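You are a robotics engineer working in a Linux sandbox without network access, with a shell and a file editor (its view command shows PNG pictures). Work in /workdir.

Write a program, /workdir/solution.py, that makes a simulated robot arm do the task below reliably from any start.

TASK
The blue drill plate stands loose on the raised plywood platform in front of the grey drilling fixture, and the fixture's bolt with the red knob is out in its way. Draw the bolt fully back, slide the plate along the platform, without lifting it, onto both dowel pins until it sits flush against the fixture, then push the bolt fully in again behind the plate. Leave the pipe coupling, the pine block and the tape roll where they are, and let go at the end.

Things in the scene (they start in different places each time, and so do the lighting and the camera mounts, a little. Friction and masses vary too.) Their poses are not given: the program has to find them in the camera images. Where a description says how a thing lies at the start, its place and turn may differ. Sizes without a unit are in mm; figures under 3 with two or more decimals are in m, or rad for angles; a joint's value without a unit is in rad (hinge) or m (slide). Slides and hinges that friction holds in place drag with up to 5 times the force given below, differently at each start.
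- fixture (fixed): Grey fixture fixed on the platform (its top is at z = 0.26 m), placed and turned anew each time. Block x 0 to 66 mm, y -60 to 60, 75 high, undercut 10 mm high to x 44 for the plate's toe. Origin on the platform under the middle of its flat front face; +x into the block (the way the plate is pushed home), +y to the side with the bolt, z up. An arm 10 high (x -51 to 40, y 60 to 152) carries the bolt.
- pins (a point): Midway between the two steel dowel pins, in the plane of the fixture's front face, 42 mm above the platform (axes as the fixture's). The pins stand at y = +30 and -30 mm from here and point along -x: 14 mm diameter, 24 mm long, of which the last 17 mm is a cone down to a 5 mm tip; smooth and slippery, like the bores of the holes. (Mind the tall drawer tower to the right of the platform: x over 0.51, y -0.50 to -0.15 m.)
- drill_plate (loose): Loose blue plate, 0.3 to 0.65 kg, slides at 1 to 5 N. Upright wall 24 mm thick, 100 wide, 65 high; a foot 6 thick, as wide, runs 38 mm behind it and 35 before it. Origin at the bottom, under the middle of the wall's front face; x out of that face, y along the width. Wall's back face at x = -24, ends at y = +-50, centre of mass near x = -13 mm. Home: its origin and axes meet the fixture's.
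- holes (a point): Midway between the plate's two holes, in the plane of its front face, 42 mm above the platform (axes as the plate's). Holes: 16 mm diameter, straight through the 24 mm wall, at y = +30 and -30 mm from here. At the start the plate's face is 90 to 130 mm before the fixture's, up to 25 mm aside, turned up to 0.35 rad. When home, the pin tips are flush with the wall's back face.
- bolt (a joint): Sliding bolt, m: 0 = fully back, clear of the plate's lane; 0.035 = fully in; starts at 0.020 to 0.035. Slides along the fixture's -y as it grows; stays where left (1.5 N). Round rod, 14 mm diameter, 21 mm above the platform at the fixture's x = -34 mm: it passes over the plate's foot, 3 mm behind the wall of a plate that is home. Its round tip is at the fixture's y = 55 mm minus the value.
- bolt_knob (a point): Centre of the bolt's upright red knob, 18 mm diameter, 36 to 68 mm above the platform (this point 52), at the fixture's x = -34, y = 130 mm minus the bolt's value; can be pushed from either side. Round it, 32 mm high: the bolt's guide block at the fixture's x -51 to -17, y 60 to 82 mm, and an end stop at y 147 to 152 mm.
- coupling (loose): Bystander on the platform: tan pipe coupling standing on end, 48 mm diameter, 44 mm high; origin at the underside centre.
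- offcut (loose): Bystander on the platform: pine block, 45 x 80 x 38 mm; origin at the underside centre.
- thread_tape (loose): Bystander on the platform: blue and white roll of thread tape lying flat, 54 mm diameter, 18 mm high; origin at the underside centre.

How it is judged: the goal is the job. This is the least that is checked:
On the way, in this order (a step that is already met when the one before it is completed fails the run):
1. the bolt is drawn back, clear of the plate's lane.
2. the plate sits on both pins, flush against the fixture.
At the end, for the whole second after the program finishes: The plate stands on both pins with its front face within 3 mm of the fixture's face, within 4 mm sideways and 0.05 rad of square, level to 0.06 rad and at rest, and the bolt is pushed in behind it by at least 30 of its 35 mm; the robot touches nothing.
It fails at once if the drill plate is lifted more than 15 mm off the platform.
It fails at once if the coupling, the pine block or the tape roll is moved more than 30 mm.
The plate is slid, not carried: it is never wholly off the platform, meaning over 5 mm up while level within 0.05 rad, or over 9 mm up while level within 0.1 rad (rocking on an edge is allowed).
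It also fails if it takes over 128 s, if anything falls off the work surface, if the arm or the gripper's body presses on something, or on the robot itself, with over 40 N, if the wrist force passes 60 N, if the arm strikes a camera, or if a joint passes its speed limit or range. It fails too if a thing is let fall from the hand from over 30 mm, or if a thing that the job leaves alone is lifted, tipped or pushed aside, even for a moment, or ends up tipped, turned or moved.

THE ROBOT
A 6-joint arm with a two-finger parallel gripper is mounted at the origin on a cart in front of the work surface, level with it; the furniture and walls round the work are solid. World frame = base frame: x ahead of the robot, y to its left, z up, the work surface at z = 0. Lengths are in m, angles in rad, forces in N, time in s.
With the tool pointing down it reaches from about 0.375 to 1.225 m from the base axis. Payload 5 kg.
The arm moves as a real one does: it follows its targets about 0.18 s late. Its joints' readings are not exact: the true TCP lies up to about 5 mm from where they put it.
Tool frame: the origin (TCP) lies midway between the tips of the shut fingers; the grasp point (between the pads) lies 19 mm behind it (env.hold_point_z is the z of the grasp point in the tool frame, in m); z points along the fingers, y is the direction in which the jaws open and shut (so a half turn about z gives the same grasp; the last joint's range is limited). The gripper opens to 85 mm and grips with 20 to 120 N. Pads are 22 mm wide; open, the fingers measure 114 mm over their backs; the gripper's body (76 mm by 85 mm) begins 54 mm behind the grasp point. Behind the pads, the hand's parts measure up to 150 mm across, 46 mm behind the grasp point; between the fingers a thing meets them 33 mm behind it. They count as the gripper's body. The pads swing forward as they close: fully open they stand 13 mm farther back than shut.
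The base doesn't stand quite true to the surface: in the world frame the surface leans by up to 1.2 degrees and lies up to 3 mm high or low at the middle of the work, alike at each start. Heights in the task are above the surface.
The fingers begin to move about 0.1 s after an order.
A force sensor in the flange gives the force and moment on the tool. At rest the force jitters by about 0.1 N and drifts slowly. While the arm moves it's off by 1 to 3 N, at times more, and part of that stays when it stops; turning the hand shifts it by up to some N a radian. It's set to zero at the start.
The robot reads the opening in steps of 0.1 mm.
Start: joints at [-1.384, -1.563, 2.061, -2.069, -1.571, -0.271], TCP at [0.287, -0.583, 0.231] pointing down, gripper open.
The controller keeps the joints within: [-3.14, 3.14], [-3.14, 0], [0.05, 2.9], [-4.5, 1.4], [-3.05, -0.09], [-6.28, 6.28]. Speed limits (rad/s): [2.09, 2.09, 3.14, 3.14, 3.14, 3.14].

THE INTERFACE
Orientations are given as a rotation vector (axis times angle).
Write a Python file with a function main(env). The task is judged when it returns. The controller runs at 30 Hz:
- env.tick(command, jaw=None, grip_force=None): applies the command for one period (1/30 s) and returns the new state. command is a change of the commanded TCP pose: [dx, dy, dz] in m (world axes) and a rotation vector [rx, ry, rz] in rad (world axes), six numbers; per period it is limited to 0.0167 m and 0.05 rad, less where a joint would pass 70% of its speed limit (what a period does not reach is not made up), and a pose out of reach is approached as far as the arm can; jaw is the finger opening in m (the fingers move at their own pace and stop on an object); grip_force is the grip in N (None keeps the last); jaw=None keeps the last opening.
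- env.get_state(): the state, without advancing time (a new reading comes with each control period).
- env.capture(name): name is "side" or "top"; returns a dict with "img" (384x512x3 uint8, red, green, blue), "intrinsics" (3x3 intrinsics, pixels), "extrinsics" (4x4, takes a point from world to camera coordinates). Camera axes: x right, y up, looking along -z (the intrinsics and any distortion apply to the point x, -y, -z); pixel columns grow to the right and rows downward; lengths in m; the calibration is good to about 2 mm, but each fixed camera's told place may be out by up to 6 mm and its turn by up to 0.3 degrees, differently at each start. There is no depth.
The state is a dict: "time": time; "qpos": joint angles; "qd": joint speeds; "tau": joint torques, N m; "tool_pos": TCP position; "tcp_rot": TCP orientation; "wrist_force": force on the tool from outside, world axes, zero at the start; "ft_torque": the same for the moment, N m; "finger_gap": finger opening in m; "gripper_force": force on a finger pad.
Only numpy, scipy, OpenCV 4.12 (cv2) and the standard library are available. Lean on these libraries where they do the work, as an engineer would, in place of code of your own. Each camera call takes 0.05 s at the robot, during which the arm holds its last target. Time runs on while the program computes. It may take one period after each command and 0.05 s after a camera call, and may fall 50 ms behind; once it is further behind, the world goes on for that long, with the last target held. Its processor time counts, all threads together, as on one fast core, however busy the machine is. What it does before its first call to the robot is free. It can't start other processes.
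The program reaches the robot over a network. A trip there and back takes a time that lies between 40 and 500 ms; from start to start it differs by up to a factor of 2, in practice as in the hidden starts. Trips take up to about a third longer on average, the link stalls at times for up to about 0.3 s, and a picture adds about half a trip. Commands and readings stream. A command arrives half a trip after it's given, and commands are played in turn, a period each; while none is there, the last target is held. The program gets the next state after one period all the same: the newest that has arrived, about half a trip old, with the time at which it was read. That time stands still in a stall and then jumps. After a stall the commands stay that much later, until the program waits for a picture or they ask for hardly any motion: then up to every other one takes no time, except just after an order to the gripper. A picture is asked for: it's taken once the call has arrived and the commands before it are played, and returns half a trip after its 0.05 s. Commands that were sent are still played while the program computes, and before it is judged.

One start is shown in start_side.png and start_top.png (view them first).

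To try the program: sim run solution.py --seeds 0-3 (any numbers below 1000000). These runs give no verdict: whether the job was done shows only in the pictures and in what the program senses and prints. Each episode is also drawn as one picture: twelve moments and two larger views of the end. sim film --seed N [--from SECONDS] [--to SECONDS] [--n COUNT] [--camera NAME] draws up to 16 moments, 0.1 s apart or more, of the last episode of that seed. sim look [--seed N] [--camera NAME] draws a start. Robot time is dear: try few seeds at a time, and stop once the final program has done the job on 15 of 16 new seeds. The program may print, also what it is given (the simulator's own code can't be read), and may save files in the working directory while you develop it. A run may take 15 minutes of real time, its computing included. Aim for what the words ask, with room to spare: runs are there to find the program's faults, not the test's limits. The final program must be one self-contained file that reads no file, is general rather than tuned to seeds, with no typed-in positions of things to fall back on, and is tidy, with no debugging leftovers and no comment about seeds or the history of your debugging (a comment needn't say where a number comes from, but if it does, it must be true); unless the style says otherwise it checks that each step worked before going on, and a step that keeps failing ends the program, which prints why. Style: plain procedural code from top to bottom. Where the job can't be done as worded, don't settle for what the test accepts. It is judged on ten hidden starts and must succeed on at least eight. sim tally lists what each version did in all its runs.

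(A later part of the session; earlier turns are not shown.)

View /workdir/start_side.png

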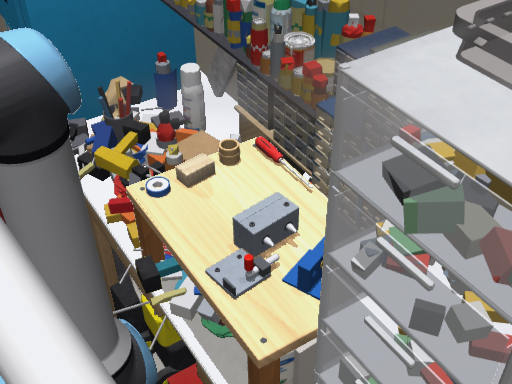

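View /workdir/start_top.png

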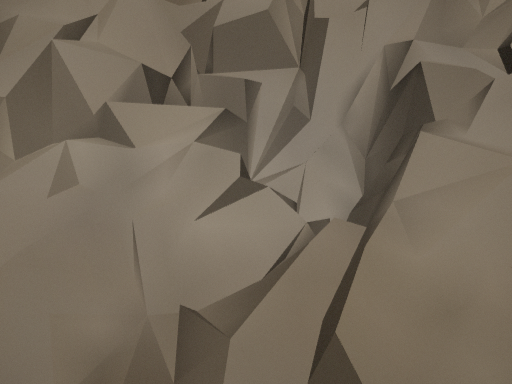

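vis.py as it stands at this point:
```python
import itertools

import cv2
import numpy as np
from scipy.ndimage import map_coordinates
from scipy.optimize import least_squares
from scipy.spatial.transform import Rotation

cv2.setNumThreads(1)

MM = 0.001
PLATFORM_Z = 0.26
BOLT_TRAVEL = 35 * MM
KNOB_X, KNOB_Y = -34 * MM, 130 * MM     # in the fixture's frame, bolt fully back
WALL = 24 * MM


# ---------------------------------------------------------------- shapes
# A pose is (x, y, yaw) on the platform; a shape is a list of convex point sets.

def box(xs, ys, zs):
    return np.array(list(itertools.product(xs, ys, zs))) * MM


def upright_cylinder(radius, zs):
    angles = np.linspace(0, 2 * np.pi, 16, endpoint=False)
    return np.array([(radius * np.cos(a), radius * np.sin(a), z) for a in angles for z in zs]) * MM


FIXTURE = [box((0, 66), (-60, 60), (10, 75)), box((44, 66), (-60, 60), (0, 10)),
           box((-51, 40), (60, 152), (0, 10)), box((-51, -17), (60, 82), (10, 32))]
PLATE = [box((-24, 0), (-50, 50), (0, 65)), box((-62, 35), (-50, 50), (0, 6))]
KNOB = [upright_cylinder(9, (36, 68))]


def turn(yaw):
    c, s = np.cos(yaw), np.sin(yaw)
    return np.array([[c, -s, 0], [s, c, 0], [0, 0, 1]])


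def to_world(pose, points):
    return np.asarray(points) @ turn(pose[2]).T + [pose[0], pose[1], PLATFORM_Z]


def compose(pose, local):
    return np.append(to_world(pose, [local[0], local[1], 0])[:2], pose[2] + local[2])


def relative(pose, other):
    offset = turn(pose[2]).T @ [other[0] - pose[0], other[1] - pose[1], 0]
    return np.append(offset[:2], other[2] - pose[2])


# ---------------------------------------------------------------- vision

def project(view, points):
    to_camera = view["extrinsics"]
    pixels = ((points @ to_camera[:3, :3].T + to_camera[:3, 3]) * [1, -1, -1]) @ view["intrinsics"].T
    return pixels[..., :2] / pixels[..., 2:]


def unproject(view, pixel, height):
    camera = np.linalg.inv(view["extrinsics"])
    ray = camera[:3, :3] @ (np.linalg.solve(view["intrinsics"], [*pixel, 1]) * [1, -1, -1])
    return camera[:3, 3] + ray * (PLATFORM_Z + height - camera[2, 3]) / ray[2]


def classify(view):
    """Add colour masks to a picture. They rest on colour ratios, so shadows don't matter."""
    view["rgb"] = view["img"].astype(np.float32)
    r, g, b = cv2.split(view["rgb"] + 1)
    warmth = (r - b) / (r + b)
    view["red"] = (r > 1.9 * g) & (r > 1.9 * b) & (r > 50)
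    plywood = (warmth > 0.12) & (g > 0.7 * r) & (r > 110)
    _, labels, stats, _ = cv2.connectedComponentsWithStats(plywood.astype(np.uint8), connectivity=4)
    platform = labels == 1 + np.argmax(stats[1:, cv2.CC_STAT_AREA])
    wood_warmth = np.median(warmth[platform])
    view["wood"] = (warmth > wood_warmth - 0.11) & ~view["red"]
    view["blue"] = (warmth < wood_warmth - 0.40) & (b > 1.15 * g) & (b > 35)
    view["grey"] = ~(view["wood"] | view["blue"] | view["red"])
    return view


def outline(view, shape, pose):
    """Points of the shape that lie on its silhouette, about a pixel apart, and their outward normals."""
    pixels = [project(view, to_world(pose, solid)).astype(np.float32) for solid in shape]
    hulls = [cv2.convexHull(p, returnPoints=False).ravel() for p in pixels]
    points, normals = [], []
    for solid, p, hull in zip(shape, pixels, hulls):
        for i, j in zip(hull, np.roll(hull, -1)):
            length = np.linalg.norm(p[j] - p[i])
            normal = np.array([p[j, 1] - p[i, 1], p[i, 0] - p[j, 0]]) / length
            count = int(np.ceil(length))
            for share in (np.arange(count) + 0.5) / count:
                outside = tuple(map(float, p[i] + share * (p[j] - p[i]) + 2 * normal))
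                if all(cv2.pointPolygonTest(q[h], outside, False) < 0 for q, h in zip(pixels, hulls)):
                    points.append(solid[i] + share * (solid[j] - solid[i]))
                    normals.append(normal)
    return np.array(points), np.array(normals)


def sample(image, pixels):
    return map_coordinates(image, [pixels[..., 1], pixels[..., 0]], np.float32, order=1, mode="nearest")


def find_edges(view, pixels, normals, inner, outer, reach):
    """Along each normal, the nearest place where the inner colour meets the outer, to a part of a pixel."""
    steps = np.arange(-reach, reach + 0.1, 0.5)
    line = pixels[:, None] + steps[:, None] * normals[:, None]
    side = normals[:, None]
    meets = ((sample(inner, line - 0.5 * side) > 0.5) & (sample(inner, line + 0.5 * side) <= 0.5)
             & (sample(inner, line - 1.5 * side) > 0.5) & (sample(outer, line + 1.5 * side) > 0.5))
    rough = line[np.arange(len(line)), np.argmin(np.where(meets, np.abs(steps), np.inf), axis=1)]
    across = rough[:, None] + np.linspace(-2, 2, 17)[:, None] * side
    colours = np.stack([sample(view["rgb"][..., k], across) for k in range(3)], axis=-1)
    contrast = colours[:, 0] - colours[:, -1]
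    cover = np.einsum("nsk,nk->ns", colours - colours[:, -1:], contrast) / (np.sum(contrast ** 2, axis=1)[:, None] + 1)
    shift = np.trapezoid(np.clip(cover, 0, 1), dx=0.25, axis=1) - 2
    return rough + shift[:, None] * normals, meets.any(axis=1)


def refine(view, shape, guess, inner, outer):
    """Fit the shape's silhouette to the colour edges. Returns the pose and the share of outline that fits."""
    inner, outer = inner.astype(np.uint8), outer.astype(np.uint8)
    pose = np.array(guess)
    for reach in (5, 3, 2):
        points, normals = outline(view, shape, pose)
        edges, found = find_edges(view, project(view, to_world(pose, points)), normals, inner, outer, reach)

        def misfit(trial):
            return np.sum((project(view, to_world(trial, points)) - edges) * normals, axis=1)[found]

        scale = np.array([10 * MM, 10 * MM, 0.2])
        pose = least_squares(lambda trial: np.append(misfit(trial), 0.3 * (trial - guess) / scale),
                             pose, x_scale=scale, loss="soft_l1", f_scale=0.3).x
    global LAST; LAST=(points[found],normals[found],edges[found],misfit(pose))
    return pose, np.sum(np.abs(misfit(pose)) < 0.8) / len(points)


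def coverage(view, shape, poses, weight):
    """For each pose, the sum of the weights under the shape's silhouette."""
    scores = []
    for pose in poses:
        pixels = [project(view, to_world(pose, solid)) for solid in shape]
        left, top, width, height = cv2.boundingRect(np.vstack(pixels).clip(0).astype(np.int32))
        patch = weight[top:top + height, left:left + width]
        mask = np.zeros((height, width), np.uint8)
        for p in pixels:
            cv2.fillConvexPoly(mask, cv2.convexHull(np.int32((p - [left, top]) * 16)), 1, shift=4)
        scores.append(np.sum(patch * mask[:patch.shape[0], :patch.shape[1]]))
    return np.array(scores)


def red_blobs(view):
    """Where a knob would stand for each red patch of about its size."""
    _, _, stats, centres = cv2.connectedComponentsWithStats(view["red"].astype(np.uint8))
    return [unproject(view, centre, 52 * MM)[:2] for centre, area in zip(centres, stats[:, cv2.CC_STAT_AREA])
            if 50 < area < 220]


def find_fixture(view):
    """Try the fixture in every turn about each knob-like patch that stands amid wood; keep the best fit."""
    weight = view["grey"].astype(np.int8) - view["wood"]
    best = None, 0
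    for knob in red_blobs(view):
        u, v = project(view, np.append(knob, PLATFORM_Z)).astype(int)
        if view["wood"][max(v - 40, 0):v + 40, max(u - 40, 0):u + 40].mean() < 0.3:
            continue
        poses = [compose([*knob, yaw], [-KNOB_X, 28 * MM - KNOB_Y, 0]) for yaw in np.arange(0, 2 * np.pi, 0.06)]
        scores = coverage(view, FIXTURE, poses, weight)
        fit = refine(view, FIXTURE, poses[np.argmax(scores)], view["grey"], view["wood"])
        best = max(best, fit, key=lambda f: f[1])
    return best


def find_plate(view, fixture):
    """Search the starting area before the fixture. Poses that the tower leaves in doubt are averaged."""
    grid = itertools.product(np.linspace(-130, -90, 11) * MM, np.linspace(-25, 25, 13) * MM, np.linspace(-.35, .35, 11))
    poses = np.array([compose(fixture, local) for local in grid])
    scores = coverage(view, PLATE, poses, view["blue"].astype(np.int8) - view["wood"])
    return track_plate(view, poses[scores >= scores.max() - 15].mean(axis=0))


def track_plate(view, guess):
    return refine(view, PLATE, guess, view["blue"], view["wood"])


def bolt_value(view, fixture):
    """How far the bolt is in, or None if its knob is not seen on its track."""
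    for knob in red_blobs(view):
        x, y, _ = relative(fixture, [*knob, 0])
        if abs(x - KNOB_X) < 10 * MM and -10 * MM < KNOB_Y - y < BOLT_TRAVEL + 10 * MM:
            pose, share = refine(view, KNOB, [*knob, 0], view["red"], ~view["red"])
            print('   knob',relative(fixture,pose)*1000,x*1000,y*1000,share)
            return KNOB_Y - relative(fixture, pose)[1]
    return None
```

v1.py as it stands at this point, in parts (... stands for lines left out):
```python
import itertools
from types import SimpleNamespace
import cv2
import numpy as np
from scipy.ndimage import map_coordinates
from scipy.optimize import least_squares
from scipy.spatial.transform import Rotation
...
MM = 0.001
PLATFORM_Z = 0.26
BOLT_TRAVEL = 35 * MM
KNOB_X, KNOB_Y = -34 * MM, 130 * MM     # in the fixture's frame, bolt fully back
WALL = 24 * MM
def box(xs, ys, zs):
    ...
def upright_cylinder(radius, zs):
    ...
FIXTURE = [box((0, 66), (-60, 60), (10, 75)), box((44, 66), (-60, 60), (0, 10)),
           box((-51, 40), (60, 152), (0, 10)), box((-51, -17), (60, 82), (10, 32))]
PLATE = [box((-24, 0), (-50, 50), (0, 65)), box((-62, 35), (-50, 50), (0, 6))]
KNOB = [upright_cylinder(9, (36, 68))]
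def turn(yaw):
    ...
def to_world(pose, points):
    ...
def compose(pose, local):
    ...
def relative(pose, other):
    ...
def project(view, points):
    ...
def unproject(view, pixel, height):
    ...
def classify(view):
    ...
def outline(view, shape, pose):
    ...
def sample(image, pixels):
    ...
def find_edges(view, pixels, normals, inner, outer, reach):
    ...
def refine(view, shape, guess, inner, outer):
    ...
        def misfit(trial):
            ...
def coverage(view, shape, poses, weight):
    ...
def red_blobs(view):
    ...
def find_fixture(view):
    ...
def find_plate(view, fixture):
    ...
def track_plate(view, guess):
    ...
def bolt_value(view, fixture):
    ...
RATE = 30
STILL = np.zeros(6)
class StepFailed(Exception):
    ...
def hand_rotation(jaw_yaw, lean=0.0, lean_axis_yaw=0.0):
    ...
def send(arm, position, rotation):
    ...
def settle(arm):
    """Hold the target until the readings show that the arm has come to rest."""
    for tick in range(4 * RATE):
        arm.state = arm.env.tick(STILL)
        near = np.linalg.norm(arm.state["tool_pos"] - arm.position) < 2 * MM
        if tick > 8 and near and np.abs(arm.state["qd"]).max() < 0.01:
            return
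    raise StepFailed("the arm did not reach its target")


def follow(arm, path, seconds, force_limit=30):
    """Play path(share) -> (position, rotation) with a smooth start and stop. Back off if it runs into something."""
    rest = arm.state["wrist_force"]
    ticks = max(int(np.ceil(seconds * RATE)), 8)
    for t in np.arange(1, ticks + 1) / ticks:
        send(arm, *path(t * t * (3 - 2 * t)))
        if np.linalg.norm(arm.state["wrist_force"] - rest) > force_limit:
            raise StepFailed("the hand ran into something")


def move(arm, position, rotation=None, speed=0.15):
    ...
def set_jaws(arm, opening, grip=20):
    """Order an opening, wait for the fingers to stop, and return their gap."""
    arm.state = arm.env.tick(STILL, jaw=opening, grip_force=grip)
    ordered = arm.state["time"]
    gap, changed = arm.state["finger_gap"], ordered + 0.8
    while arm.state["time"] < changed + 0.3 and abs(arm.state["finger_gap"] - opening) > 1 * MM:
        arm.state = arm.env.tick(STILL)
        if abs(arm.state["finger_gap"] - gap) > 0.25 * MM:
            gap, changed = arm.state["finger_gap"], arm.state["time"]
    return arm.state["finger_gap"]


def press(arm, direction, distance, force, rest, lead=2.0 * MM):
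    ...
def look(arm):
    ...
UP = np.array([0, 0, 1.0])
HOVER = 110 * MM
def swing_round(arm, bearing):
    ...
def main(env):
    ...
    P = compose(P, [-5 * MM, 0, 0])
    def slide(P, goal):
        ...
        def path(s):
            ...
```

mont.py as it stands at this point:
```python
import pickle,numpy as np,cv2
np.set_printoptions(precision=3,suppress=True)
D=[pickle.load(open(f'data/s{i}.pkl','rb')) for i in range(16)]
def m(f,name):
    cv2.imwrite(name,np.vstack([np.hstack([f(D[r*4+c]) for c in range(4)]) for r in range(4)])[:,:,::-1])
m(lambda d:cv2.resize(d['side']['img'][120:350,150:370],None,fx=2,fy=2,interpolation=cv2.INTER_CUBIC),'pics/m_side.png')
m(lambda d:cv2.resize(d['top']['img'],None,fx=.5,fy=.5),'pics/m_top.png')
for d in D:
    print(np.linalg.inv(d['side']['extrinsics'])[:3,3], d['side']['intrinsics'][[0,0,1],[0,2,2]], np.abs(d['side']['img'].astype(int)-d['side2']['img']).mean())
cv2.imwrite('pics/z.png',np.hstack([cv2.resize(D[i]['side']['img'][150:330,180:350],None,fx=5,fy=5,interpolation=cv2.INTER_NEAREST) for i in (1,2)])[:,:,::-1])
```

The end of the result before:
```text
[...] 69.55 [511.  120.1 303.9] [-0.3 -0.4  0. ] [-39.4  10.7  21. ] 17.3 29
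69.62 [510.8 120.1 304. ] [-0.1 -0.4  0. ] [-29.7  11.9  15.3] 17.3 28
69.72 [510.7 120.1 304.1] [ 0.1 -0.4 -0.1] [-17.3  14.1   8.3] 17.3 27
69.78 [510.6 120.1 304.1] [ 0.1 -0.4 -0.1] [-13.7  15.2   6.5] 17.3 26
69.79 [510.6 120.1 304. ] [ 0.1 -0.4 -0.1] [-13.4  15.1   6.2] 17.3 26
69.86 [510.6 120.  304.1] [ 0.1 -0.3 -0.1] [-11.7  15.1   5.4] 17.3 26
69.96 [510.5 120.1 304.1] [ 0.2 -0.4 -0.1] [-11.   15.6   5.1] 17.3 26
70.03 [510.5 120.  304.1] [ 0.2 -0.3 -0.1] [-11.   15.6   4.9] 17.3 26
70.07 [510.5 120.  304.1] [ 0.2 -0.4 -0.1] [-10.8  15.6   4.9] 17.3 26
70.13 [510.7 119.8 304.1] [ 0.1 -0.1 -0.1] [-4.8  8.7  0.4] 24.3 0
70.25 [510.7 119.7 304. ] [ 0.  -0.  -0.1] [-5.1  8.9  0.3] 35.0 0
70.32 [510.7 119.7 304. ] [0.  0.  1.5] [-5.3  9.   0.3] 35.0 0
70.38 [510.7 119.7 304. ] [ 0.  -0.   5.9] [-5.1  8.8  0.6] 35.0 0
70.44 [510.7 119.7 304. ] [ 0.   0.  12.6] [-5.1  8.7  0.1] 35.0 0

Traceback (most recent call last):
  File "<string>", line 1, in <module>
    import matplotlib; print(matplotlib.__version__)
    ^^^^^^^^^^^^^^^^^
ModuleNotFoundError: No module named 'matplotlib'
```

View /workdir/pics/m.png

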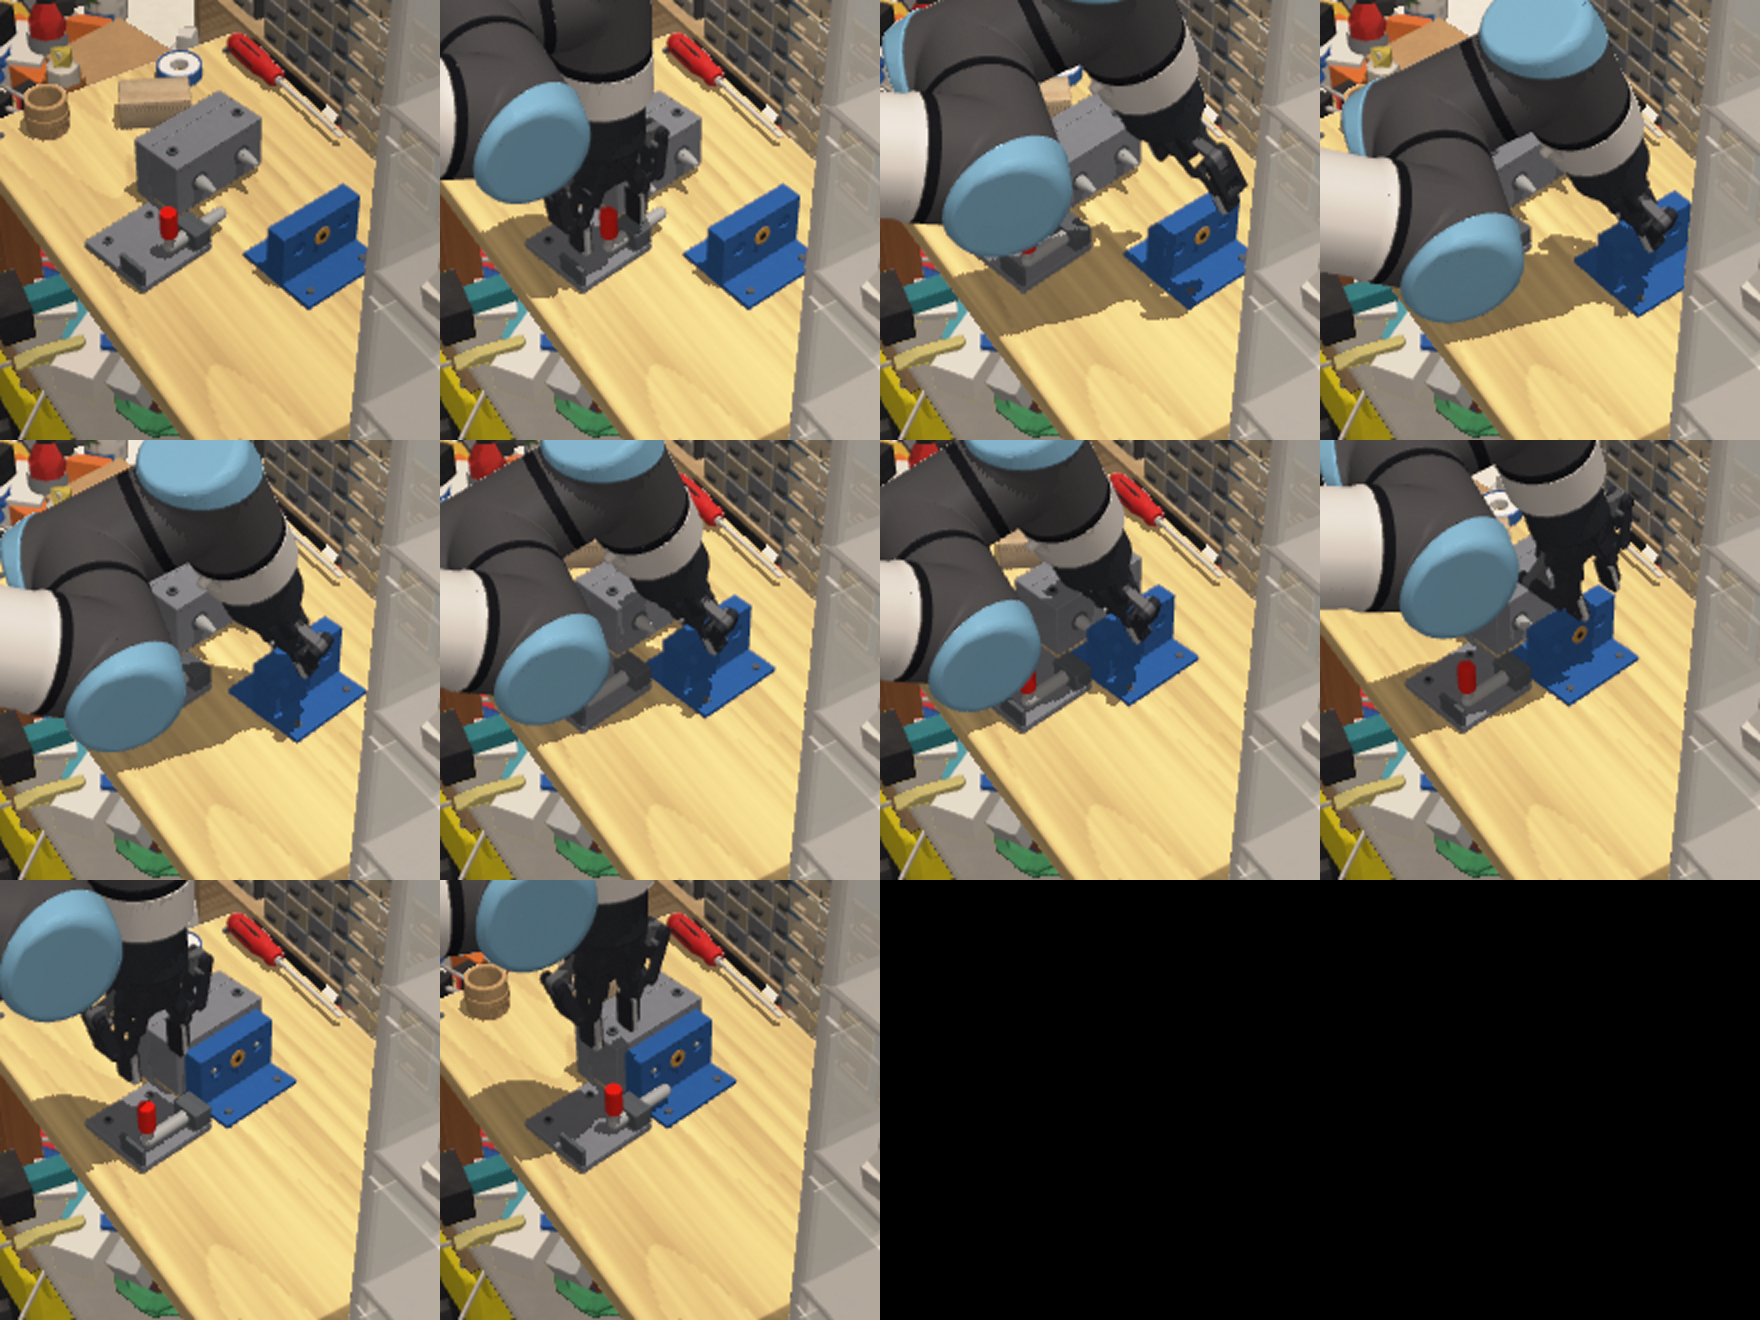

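```bash
cd /workdir; cat > solution.py <<'E'
"""Draw the bolt, slide the drill plate onto the fixture's pins, and bolt it in.

Only the side camera sees the platform. The fixture, plate and knob are found by
fitting their known silhouettes to its picture. The camera and the arm disagree by
some millimetres, so the plate is lined up by comparing it with the fixture in the
same picture, the disagreement is measured on the things the hand holds, and every
end stop is found by force.
"""
import itertools
from types import SimpleNamespace

import cv2
import numpy as np
from scipy.ndimage import map_coordinates
from scipy.optimize import least_squares
from scipy.spatial.transform import Rotation

cv2.setNumThreads(1)

MM = 0.001
RATE = 30
UP = np.array([0.0, 0.0, 1.0])
STILL = np.zeros(6)
TRIES = 3

PLATFORM_Z = 0.26
WALL = 24 * MM                          # thickness of the plate's wall
BOLT_TRAVEL = 35 * MM
KNOB_X, KNOB_Y = -34 * MM, 130 * MM     # in the fixture's frame, bolt fully back

# Fingertip heights above the platform.
HOVER = 110 * MM
KNOB_GRIP_HEIGHT = 47 * MM
PLATE_GRIP_HEIGHT = 42 * MM
PUSH_HEIGHT = 32 * MM

# At the plate the hand leans to the bolt's side, which keeps the wrist off the drawer tower.
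GRIP_LEAN, PUSH_LEAN = 0.4, 0.3
# The plate's x where it is squared up, where it is checked in the lane, and where it
# is let go because the front finger has to come out from between it and the fixture.
SQUARE_X, LANE_X, RELEASE_X = -105 * MM, -58 * MM, -32 * MM
FINGER_HALF_WIDTH = 13 * MM


class StepFailed(Exception):
    """A step did not do what it should; the message says how."""


def require(condition, complaint):
    if not condition:
        raise StepFailed(complaint)


# ---------------------------------------------------------------- shapes and poses
# A pose is (x, y, yaw) on the platform; a shape is a list of convex point sets.

def box(xs, ys, zs):
    return np.array(list(itertools.product(xs, ys, zs))) * MM


def upright_cylinder(radius, zs):
    angles = np.linspace(0, 2 * np.pi, 16, endpoint=False)
    return np.array([(radius * np.cos(a), radius * np.sin(a), z) for a in angles for z in zs]) * MM


FIXTURE = [box((0, 66), (-60, 60), (10, 75)), box((44, 66), (-60, 60), (0, 10)),
           box((-51, 40), (60, 152), (0, 10)), box((-51, -17), (60, 82), (10, 32))]
PLATE = [box((-24, 0), (-50, 50), (0, 65)), box((-62, 35), (-50, 50), (0, 6))]
KNOB = [upright_cylinder(9, (36, 68))]


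def turn(yaw):
    c, s = np.cos(yaw), np.sin(yaw)
    return np.array([[c, -s, 0], [s, c, 0], [0, 0, 1]])


def to_world(pose, points):
    return np.asarray(points) @ turn(pose[2]).T + [pose[0], pose[1], PLATFORM_Z]


def to_local(pose, points):
    return (np.asarray(points) - [pose[0], pose[1], PLATFORM_Z]) @ turn(pose[2])


def compose(pose, local):
    return np.append(to_world(pose, [local[0], local[1], 0])[:2], pose[2] + local[2])


def relative(pose, other):
    return np.append(to_local(pose, [other[0], other[1], 0])[:2], other[2] - pose[2])


# ---------------------------------------------------------------- vision

def project(view, points):
    to_camera = view["extrinsics"]
    pixels = ((points @ to_camera[:3, :3].T + to_camera[:3, 3]) * [1, -1, -1]) @ view["intrinsics"].T
    return pixels[..., :2] / pixels[..., 2:]


def unproject(view, pixel, height):
    camera = np.linalg.inv(view["extrinsics"])
    ray = camera[:3, :3] @ (np.linalg.solve(view["intrinsics"], [*pixel, 1]) * [1, -1, -1])
    return camera[:3, 3] + ray * (PLATFORM_Z + height - camera[2, 3]) / ray[2]


def channels(view):
    """Red, green, blue and warmth: a colour ratio that shadows hardly change."""
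    r, g, b = cv2.split(view["img"].astype(np.float32) + 1)
    return r, g, b, (r - b) / (r + b)


def platform_warmth(view):
    """The warmth of the largest plywood-coloured patch, in the present light."""
    r, g, _, warmth = channels(view)
    plywood = (warmth > 0.12) & (g > 0.7 * r) & (r > 100)
    count, labels, stats, _ = cv2.connectedComponentsWithStats(plywood.astype(np.uint8), connectivity=4)
    require(count > 1, "the platform is not in the picture")
    return np.median(warmth[labels == 1 + np.argmax(stats[1:, cv2.CC_STAT_AREA])])


def add_masks(view, wood_warmth):
    r, g, b, warmth = channels(view)
    red = (r > 1.9 * g) & (r > 1.9 * b) & (r > 50)
    wood = (warmth > wood_warmth - 0.11) & ~red
    blue = (warmth < wood_warmth - 0.35) & (b > 1.3 * g) & (b > 35)
    return dict(view, red=red, wood=wood, blue=blue, grey=~(red | wood | blue))


def outline(view, shape, pose):
    """Points of the shape that lie on its silhouette, about a pixel apart, and their outward normals."""
    pixels = [project(view, to_world(pose, solid)).astype(np.float32) for solid in shape]
    hulls = [cv2.convexHull(p, returnPoints=False).ravel() for p in pixels]
    points, normals = [], []
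    for solid, p, hull in zip(shape, pixels, hulls):
        for i, j in zip(hull, np.roll(hull, -1)):
            length = np.linalg.norm(p[j] - p[i])
            normal = np.array([p[j, 1] - p[i, 1], p[i, 0] - p[j, 0]]) / length
            count = int(np.ceil(length))
            for share in (np.arange(count) + 0.5) / count:
                outside = tuple(map(float, p[i] + share * (p[j] - p[i]) + 2 * normal))
                if all(cv2.pointPolygonTest(q[h], outside, False) < 0 for q, h in zip(pixels, hulls)):
                    points.append(solid[i] + share * (solid[j] - solid[i]))
                    normals.append(normal)
    return np.array(points), np.array(normals)


def sample(image, pixels):
    return map_coordinates(image, [pixels[..., 1], pixels[..., 0]], np.float32, order=1, mode="nearest")


def find_edges(view, pixels, normals, inner, outer, reach):
    """Along each normal, the nearest place where the inner mask meets the outer, and whether there is one."""
    step = normals[:, None]
    distances = np.arange(-reach, reach + 0.1, 0.5)
    line = pixels[:, None] + distances[:, None] * step
    meets = ((sample(inner, line - 1.5 * step) > 0.5) & (sample(inner, line - 0.5 * step) > 0.5)
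             & (sample(inner, line + 0.5 * step) <= 0.5) & (sample(outer, line + 1.5 * step) > 0.5))
    rough = line[np.arange(len(line)), np.argmin(np.where(meets, np.abs(distances), np.inf), axis=1)]

    # How much of a short strip across the edge has the inner colour places it to a part of a pixel.
    strip = rough[:, None] + np.linspace(-2, 2, 17)[:, None] * step
    colours = np.stack([sample(view["img"][..., k], strip) for k in range(3)], axis=-1)
    colours -= colours[:, -1:].copy()
    cover = np.sum(colours * colours[:, :1], axis=2) / (np.sum(colours[:, :1] ** 2, axis=2) + 1)
    shift = np.clip(cover, 0, 1).mean(axis=1) * 4.25 - 2.125
    return rough + shift[:, None] * normals, meets.any(axis=1)


def refine(view, shape, guess, inner, outer):
    """Fit the shape's silhouette to the colour edges. Returns the pose and the share of outline that fits.

    A fourth unknown takes up the blur, which makes a dark thing look smaller all round."""
    inner, outer = inner.astype(np.uint8), outer.astype(np.uint8)
    start = fit = np.append(guess, 0.0)
    spread = np.array([30 * MM, 30 * MM, 0.5, 0.5])
    for reach in (5, 3, 2):
        points, normals = outline(view, shape, fit)
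        edges, found = find_edges(view, project(view, to_world(fit, points)), normals, inner, outer, reach)

        def misfit(trial):
            return np.sum((project(view, to_world(trial, points)) - edges) * normals, axis=1)[found] - trial[3]

        fit = least_squares(lambda trial: np.append(misfit(trial), (trial - start) / spread),
                            fit, x_scale=spread, loss="soft_l1", f_scale=0.3).x
    return fit[:3], np.sum(np.abs(misfit(fit)) < 0.8) / len(points)


def coverage(view, shape, poses, colour):
    """For each pose, the pixels of the colour under the shape's silhouette, less those of bare wood."""
    weight = view[colour].astype(np.int8) - view["wood"]
    scores = []
    for pose in poses:
        pixels = [project(view, to_world(pose, solid)) for solid in shape]
        left, top, width, height = cv2.boundingRect(np.vstack(pixels).clip(0).astype(np.int32))
        patch = weight[top:top + height, left:left + width]
        mask = np.zeros((height, width), np.uint8)
        for p in pixels:
            cv2.fillConvexPoly(mask, cv2.convexHull(np.int32((p - [left, top]) * 16)), 1, shift=4)
        scores.append(np.sum(patch * mask[:patch.shape[0], :patch.shape[1]]))
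    return np.array(scores)


def knob_candidates(view):
    """Where a knob's centre would be for each red patch of about its size."""
    _, _, stats, centres = cv2.connectedComponentsWithStats(view["red"].astype(np.uint8))
    return [unproject(view, centre, 52 * MM) for centre, area in zip(centres, stats[:, cv2.CC_STAT_AREA])
            if 50 < area < 220]


def find_fixture(view):
    """Try the fixture in every turn about each knob-like patch that stands amid wood; keep the best fit."""
    best, best_share = None, 0
    for knob in knob_candidates(view):
        u, v = project(view, knob).astype(int)
        if view["wood"][max(v - 40, 0):v + 40, max(u - 40, 0):u + 40].mean() < 0.25:
            continue
        poses = [compose([*knob[:2], yaw], [-KNOB_X, bolt - KNOB_Y, 0])
                 for yaw in np.arange(-np.pi, np.pi, 0.06) for bolt in (23 * MM, 32 * MM)]
        guess = poses[np.argmax(coverage(view, FIXTURE, poses, "grey"))]
        pose, share = refine(view, FIXTURE, guess, view["grey"], view["wood"])
        if share > best_share:
            best, best_share = pose, share
    require(best_share > 0.45, "the fixture is not in the picture")
    return best


def find_plate(view, centre, span=(20 * MM, 20 * MM, 0.1)):
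    """Search about a pose. Where the plate is partly hidden, the poses that fit alike are averaged."""
    grid = itertools.product(*(np.linspace(-half, half, 11) for half in span))
    poses = np.array([compose(centre, local) for local in grid])
    scores = coverage(view, PLATE, poses, "blue")
    return refine(view, PLATE, poses[scores >= scores.max() - 15].mean(axis=0), view["blue"], view["wood"])


def bolt_value(view, fixture):
    """How far the bolt is in, going by its knob."""
    for knob in knob_candidates(view):
        x, y, _ = to_local(fixture, knob)
        if abs(x - KNOB_X) < 10 * MM and -10 * MM < KNOB_Y - y < BOLT_TRAVEL + 10 * MM:
            pose, _ = refine(view, KNOB, [*knob[:2], 0], view["red"], ~view["red"])
            return KNOB_Y - relative(fixture, pose)[1]
    raise StepFailed("the knob is not in the picture")


# ---------------------------------------------------------------- motion
# `arm` holds the link to the robot, the commanded pose and the newest state.

def hand_rotation(pose, jaw_turn, lean=0.0):
    """Fingers down and the jaws opening at jaw_turn from the pose's x axis, then leant to its +y side."""
    return Rotation.from_euler("xzxz", [np.pi, jaw_turn + np.pi / 2, -lean, pose[2]])


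def send(arm, position, rotation):
    arm.state = arm.env.tick(np.append(position - arm.position, (rotation * arm.rotation.inv()).as_rotvec()))
    arm.position, arm.rotation = np.array(position), rotation


def settle(arm):
    """Hold the target until the readings show that the arm has come to rest there."""
    for tick in range(4 * RATE):
        arm.state = arm.env.tick(STILL)
        near = np.linalg.norm(arm.state["tool_pos"] - arm.position) < 3 * MM
        if tick > 8 and near and np.abs(arm.state["qd"]).max() < 0.01:
            return
    raise StepFailed("the arm did not reach its target")


def follow(arm, path, seconds, force_limit=28):
    """Play path(share) -> (position, rotation) with a smooth start and stop; retrace it on a collision."""
    rest = arm.state["wrist_force"]
    t = np.linspace(0, 1, int((seconds + 0.3) * RATE))
    shares = t * t * (3 - 2 * t)
    for tick, share in enumerate(shares):
        send(arm, *path(share))
        if np.linalg.norm(arm.state["wrist_force"] - rest) > force_limit:
            for earlier in shares[:tick][::-1][:RATE]:
                send(arm, *path(earlier))
            raise StepFailed("the hand ran into something")


def move(arm, position, rotation=None, speed=0.15):
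    start, start_rotation = arm.position, arm.rotation
    swing = np.zeros(3) if rotation is None else (rotation * start_rotation.inv()).as_rotvec()
    seconds = max(np.linalg.norm(position - start) / speed, np.linalg.norm(swing) / 0.75)
    follow(arm, lambda s: (start + s * (position - start), Rotation.from_rotvec(s * swing) * start_rotation), seconds)


def rise(arm, height=HOVER):
    move(arm, np.append(arm.position[:2], PLATFORM_Z + height))


def lower(arm, height):
    move(arm, np.append(arm.position[:2], PLATFORM_Z + height), speed=0.04)
    settle(arm)


def set_jaws(arm, opening, grip=20):
    """Order an opening, wait for the fingers to stop, and return their gap."""
    arm.state = arm.env.tick(STILL, jaw=opening, grip_force=grip)
    gap, quiet_from = arm.state["finger_gap"], arm.state["time"] + 1.0
    while arm.state["time"] < quiet_from + 0.3 and abs(arm.state["finger_gap"] - opening) > 1 * MM:
        arm.state = arm.env.tick(STILL)
        if abs(arm.state["finger_gap"] - gap) > 0.5 * MM:
            gap, quiet_from = arm.state["finger_gap"], arm.state["time"]
    return arm.state["finger_gap"]


def press(arm, direction, distance, force, rest, lead):
    """Creep on until something resists with `force` over the reading `rest`, then ease off.

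    The target is held to about `lead` ahead of the newest reading, so a late or
    stalled link can't drive the stiff arm hard into the stop."""
    start, gone = arm.position, 0.0
    while (rest - arm.state["wrist_force"]) @ direction < force:
        require(gone < distance, "no stop was felt where one should be")
        reached = (arm.state["tool_pos"] - start) @ direction
        gone += np.clip(reached + lead - gone, 0.3 * MM / RATE, 8 * MM / RATE)
        send(arm, start + gone * direction, arm.rotation)
    send(arm, start + (arm.state["tool_pos"] - start) @ direction * direction, arm.rotation)
    settle(arm)


def swing_to_platform(arm, radius=0.41, height=PLATFORM_Z + 0.16, bearing=0.1):
    """Come round to the platform's near edge on an arc close to the base, inside the drawer tower."""
    start, rotation = np.arctan2(arm.position[1], arm.position[0]), arm.rotation
    move(arm, np.append(arm.position[:2], height), speed=0.25)
    move(arm, turn(start) @ [radius, 0, height], speed=0.25)
    sweep = bearing - start
    follow(arm, lambda s: (turn(start + s * sweep) @ [radius, 0, height],
                           Rotation.from_rotvec(s * sweep * UP) * rotation), abs(sweep) / 0.5)


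def let_go(arm):
    """Open a little, since there may be little room, and lift the hand clear."""
    set_jaws(arm, min(arm.state["finger_gap"] + 12 * MM, 85 * MM))
    rise(arm)


# ---------------------------------------------------------------- the job
# `scene` holds the fixture's and plate's poses as the camera sees them, and `offset`:
# what to add to such a place, along the fixture's axes, to get it as the arm sees it.

def look(arm, scene):
    return add_masks(arm.env.capture("side"), scene.wood_warmth)


def for_arm(scene, pose, point):
    return to_world(pose, point) + turn(scene.fixture[2]) @ scene.offset


def survey(arm):
    view = arm.env.capture("side")
    wood_warmth = platform_warmth(view)
    view = add_masks(view, wood_warmth)
    fixture = find_fixture(view)
    plate, _ = find_plate(view, compose(fixture, [-110 * MM, 0, 0]), span=(20 * MM, 25 * MM, 0.35))
    return SimpleNamespace(wood_warmth=wood_warmth, fixture=fixture, plate=plate, offset=np.zeros(3))


def see_plate(arm, scene):
    """Update the plate's pose if enough of it is in view. Returns whether it was."""
    pose, share = find_plate(look(arm, scene), scene.plate)
    if share > 0.2:
        scene.plate = pose
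    return share > 0.2


def grip_knob(arm, scene):
    """Close on the knob from above; step across if only the pads' edges caught it. Returns the force before."""
    x_axis = turn(scene.fixture[2])[:, 0]
    lower(arm, KNOB_GRIP_HEIGHT)
    rest = arm.state["wrist_force"]
    gap = set_jaws(arm, 0)
    if 3 * MM < gap < 16 * MM:
        shift = -9 * MM * np.sign((arm.state["wrist_force"] - rest) @ x_axis)
        scene.offset[0] += shift
        set_jaws(arm, 45 * MM)
        move(arm, arm.position + shift * x_axis)
        settle(arm)
        gap = set_jaws(arm, 0)
    require(15 * MM < gap < 21 * MM, f"the knob is not between the pads (gap {gap / MM:.1f} mm)")
    return rest


def run_bolt(arm, scene, goal, doubt):
    """Take the bolt to its stop at the value `goal`. `doubt` is how far off that stop may be for the arm."""
    fixture = scene.fixture
    sense = 1 if goal > 0 else -1
    direction = -sense * turn(fixture[2])[:, 1]
    set_jaws(arm, 60 * MM)
    move(arm, for_arm(scene, fixture, [KNOB_X, KNOB_Y - BOLT_TRAVEL / 2, HOVER]), hand_rotation(fixture, -np.pi / 2))
    value = bolt_value(look(arm, scene), fixture)

    # Aim a little along the way, so that the closing jaws don't jam the bolt against the stop behind it.
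    aim = value + sense * min(5 * MM, abs(goal - value))
    move(arm, for_arm(scene, fixture, [KNOB_X, KNOB_Y - aim, HOVER]))
    rest = grip_knob(arm, scene)
    move(arm, arm.position + max(abs(goal - aim) - doubt, 0) * direction, speed=0.02)
    settle(arm)
    press(arm, direction, doubt + 15 * MM, 13, rest, lead=1.1 * MM)
    stop_y = to_local(fixture, arm.state["tool_pos"])[1]
    let_go(arm)

    value = bolt_value(look(arm, scene), fixture)
    require(abs(value - goal) < 2.5 * MM, f"the bolt stands at {value / MM:.1f} mm, not {goal / MM:.0f}")
    scene.offset[1] = stop_y - (KNOB_Y - goal)
    print(f"bolt at {value / MM:.1f} mm")


def draw_bolt(arm, scene):
    run_bolt(arm, scene, 0.0, doubt=14 * MM)


def shoot_bolt(arm, scene):
    run_bolt(arm, scene, BOLT_TRAVEL, doubt=4 * MM)


def grip_plate(arm, scene, opening):
    """Close across the middle of the wall. With room to spare, aim behind it, so the plate is drawn back."""
    behind = 5 * MM if opening > 2 * WALL else 0
    set_jaws(arm, opening)
    move(arm, for_arm(scene, scene.plate, [-WALL / 2 - behind, -3 * MM, HOVER]),
         hand_rotation(scene.plate, 0, GRIP_LEAN))
    lower(arm, PLATE_GRIP_HEIGHT)
    gap = set_jaws(arm, 0, grip=30)
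    require(abs(gap - WALL) < 3 * MM, f"the plate's wall is not between the pads (gap {gap / MM:.1f} mm)")
    scene.plate = compose(scene.plate, [-behind, 0, 0])
    see_plate(arm, scene)


def slide_plate(arm, scene, x):
    """Slide the held plate to stand square in the lane at x, and look. Returns whether it was seen."""
    start, rotation = scene.plate, arm.rotation
    change = compose(scene.fixture, [x, 0, 0]) - start
    hand = to_local(start, arm.position)
    follow(arm, lambda s: (to_world(start + s * change, hand), Rotation.from_rotvec(s * change[2] * UP) * rotation),
           max(np.linalg.norm(change[:2]) / 0.035, abs(change[2]) / 0.25))
    settle(arm)
    scene.plate = start + change
    return see_plate(arm, scene)


def line_up_plate(arm, scene):
    """Bring the plate in the hand to just before the pins, and let go of it."""
    near = relative(scene.fixture, scene.plate)[0] > -75 * MM
    grip_plate(arm, scene, WALL + 10 * MM if near else 85 * MM)
    if not near:
        slide_plate(arm, scene, SQUARE_X)
    require(slide_plate(arm, scene, LANE_X), "the plate is not in the picture")

    hand_x, hand_y, _ = to_local(scene.plate, arm.state["tool_pos"])
    scene.offset[0] = hand_x + WALL / 2
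    require(abs(hand_y - scene.offset[1]) < 13 * MM, "the grip is so far off centre that a finger would meet a pin")

    for _ in range(TRIES):
        seen = slide_plate(arm, scene, RELEASE_X)
        _, y, yaw = relative(scene.fixture, scene.plate)
        if seen and abs(y) < 1.5 * MM and abs(yaw) < 0.025:
            let_go(arm)
            return
    raise StepFailed("the plate does not line up with the pins")


def push_plate_home(arm, scene):
    """Push on the back of the wall with two spread fingers, which keeps the plate square."""
    fixture = scene.fixture
    x_axis = turn(fixture[2])[:, 0]
    to_go = -relative(fixture, scene.plate)[0]
    touch_x = -to_go - WALL - FINGER_HALF_WIDTH
    set_jaws(arm, 36 * MM)
    move(arm, for_arm(scene, fixture, [touch_x - 10 * MM, -5 * MM, HOVER]),
         hand_rotation(fixture, -np.pi / 2, PUSH_LEAN))
    lower(arm, PUSH_HEIGHT)
    press(arm, x_axis, to_go + 18 * MM, 16, arm.state["wrist_force"], lead=2 * MM)
    scene.plate = compose(fixture, [to_local(fixture, arm.state["tool_pos"])[0] - scene.offset[0]
                                    + WALL + FINGER_HALF_WIDTH, 0, 0])
    move(arm, arm.position - 8 * MM * x_axis, speed=0.03)
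    rise(arm)


def seat_plate(arm, scene):
    if relative(scene.fixture, scene.plate)[0] < -22 * MM:      # not yet on the pins
        line_up_plate(arm, scene)
    push_plate_home(arm, scene)

    move(arm, for_arm(scene, scene.fixture, [KNOB_X, KNOB_Y - BOLT_TRAVEL / 2, HOVER]),
         hand_rotation(scene.fixture, -np.pi / 2))
    require(see_plate(arm, scene), "the plate is not in the picture")
    x, y, yaw = relative(scene.fixture, scene.plate)
    where = f"x {x / MM:.1f} mm, y {y / MM:.1f} mm, turn {yaw:.3f} rad"
    require(x > -2 * MM and abs(y) < 3.5 * MM and abs(yaw) < 0.04, f"the plate is not home ({where})")
    print(f"plate home ({where})")


def attempt(step, arm, scene):
    for _ in range(TRIES):
        try:
            return step(arm, scene)
        except StepFailed as failure:
            print(f"{step.__name__}: {failure}")
            let_go(arm)
    raise StepFailed(f"{step.__name__} failed {TRIES} times")


def main(env):
    state = env.get_state()
    arm = SimpleNamespace(env=env, state=state, position=np.array(state["tool_pos"]),
                          rotation=Rotation.from_rotvec(state["tcp_rot"]))
    try:
        scene = survey(arm)
        swing_to_platform(arm)
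        attempt(draw_bolt, arm, scene)
        attempt(seat_plate, arm, scene)
        attempt(shoot_bolt, arm, scene)
        print("done: the plate is on its pins and bolted in")
    except StepFailed as failure:
        print(f"stopped: {failure}")
E
cat >> wrap.txt <<'E'
_see=see_plate
def see_plate(arm,scene):
    r=_see(arm,scene); print('  t=%.1f'%arm.state['time'],r,relative(scene.fixture,scene.plate)*[1e3,1e3,1],'hand',to_local(scene.plate,arm.position)[:2]*1e3,'off',scene.offset[:2]*1e3); return r
_survey=survey
def survey(arm):
    s=_survey(arm); print(s.fixture,relative(s.fixture,s.plate)); return s
E
cat > tv2.py <<'E'
import pickle
from solution import *
np.set_printoptions(precision=3,suppress=True,linewidth=170)
for i in range(16):
    v=pickle.load(open(f'data/s{i}.pkl','rb'))['side']; v=add_masks(v,platform_warmth(v)); F=find_fixture(v)
    P,q=find_plate(v,compose(F,[-.11,0,0]),(.02,.025,.35)); print(i,F,relative(F,P)*[1e3,1e3,1],'%.2f'%q,'%.1f'%(1e3*bolt_value(v,F)))
log,pics=pickle.load(open('data/r_16706427.pkl','rb'));w=platform_warmth(pics[0]);F=find_fixture(add_masks(pics[0],w))
for v,x in zip(pics,[-.11,-.11,-.11,-.12,-.1,-.055,-.032,-.032,0,0]):
    v=add_masks(v,w);P,q=find_plate(v,compose(F,[x,0,0]));print(relative(F,P)*[1e3,1e3,1],q)
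print([bolt_value(add_masks(pics[k],w),F) for k in (7,8,9)])
print(hand_rotation([0,0,1.5],0,.4).as_matrix())
E
python3 tv2.py
```

```text
0 [0.575 0.238 1.786] [-104.144    9.523   -0.093] 0.98 22.4
1 [0.597 0.162 1.757] [-117.118   -4.36    -0.063] 0.88 29.7
2 [0.614 0.082 1.396] [-108.298   12.041   -0.32 ] 0.64 24.4
3 [0.589 0.168 1.605] [-125.945   -2.852   -0.244] 0.96 31.7
4 [0.625 0.236 1.387] [-106.953   -5.758   -0.237] 0.68 33.7
5 [0.581 0.116 1.476] [-129.654   -5.285   -0.322] 0.68 21.1
6 [0.617 0.227 1.515] [-91.922   7.295  -0.126] 0.94 29.8
7 [0.606 0.151 1.451] [-118.759   18.891    0.22 ] 0.88 32.4
8 [0.597 0.225 1.698] [-95.71   -5.023  -0.096] 0.65 22.1
9 [0.584 0.237 1.694] [-102.531   21.267    0.288] 0.73 21.1
10 [0.646 0.074 1.412] [-111.078  -18.503    0.236] 0.24 27.2
11 [0.637 0.233 1.37 ] [-126.154   21.92    -0.269] 0.88 34.0
12 [0.63  0.166 1.431] [-116.57   -12.856   -0.273] 0.66 34.1
13 [0.594 0.131 1.461] [-127.848   22.024   -0.352] 0.93 34.5
14 [0.599 0.135 1.734] [-104.618    3.404    0.149] 0.79 26.9
15 [0.611 0.147 1.364] [-107.284  -17.65    -0.111] 0.71 28.2
[-117.119   -4.36    -0.063] 0.8766519823788547
[-117.135   -4.34    -0.063] 0.8766519823788547
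[-117.125   -4.638   -0.059] 0.7610619469026548
[-131.171   -5.392   -0.078] 0.6035242290748899
[-100.082    0.968    0.   ] 0.8660714285714286
[-55.733  -0.667  -0.01 ] 0.8116591928251121
[-32.795  -0.426  -0.005] 0.6330275229357798
[-32.596  -0.372  -0.01 ] 0.5963302752293578
[ 0.226 -1.133 -0.001] 0.4700460829493088
[ 0.23  -1.133 -0.001] 0.4700460829493088
[np.float64(0.0016839875447669794), np.float64(0.0015017507979845635), np.float64(0.03642243925460292)]
Traceback (most recent call last):
  File "/workdir/tv2.py", line 11, in <module>
    print(hand_rotation([0,0,1.5],0,.4).as_matrix())
          ~~~~~~~~~~~~~^^^^^^^^^^^^^^^^
  File "/workdir/solution.py", line 251, in hand_rotation
    return Rotation.from_euler("xzxz", [np.pi, jaw_turn + np.pi / 2, -lean, pose[2]])
           ~~~~~~~~~~~~~~~~~~~^^^^^^^^^^^^^^^^^^^^^^^^^^^^^^^^^^^^^^^^^^^^^^^^^^^^^^^
  File "scipy/spatial/transform/_rotation.pyx", line 1413, in scipy.spatial.transform._rotation.Rotation.from_euler
ValueError: Expected axis specification to be a non-empty string of upto 3 characters, got xzxz
```

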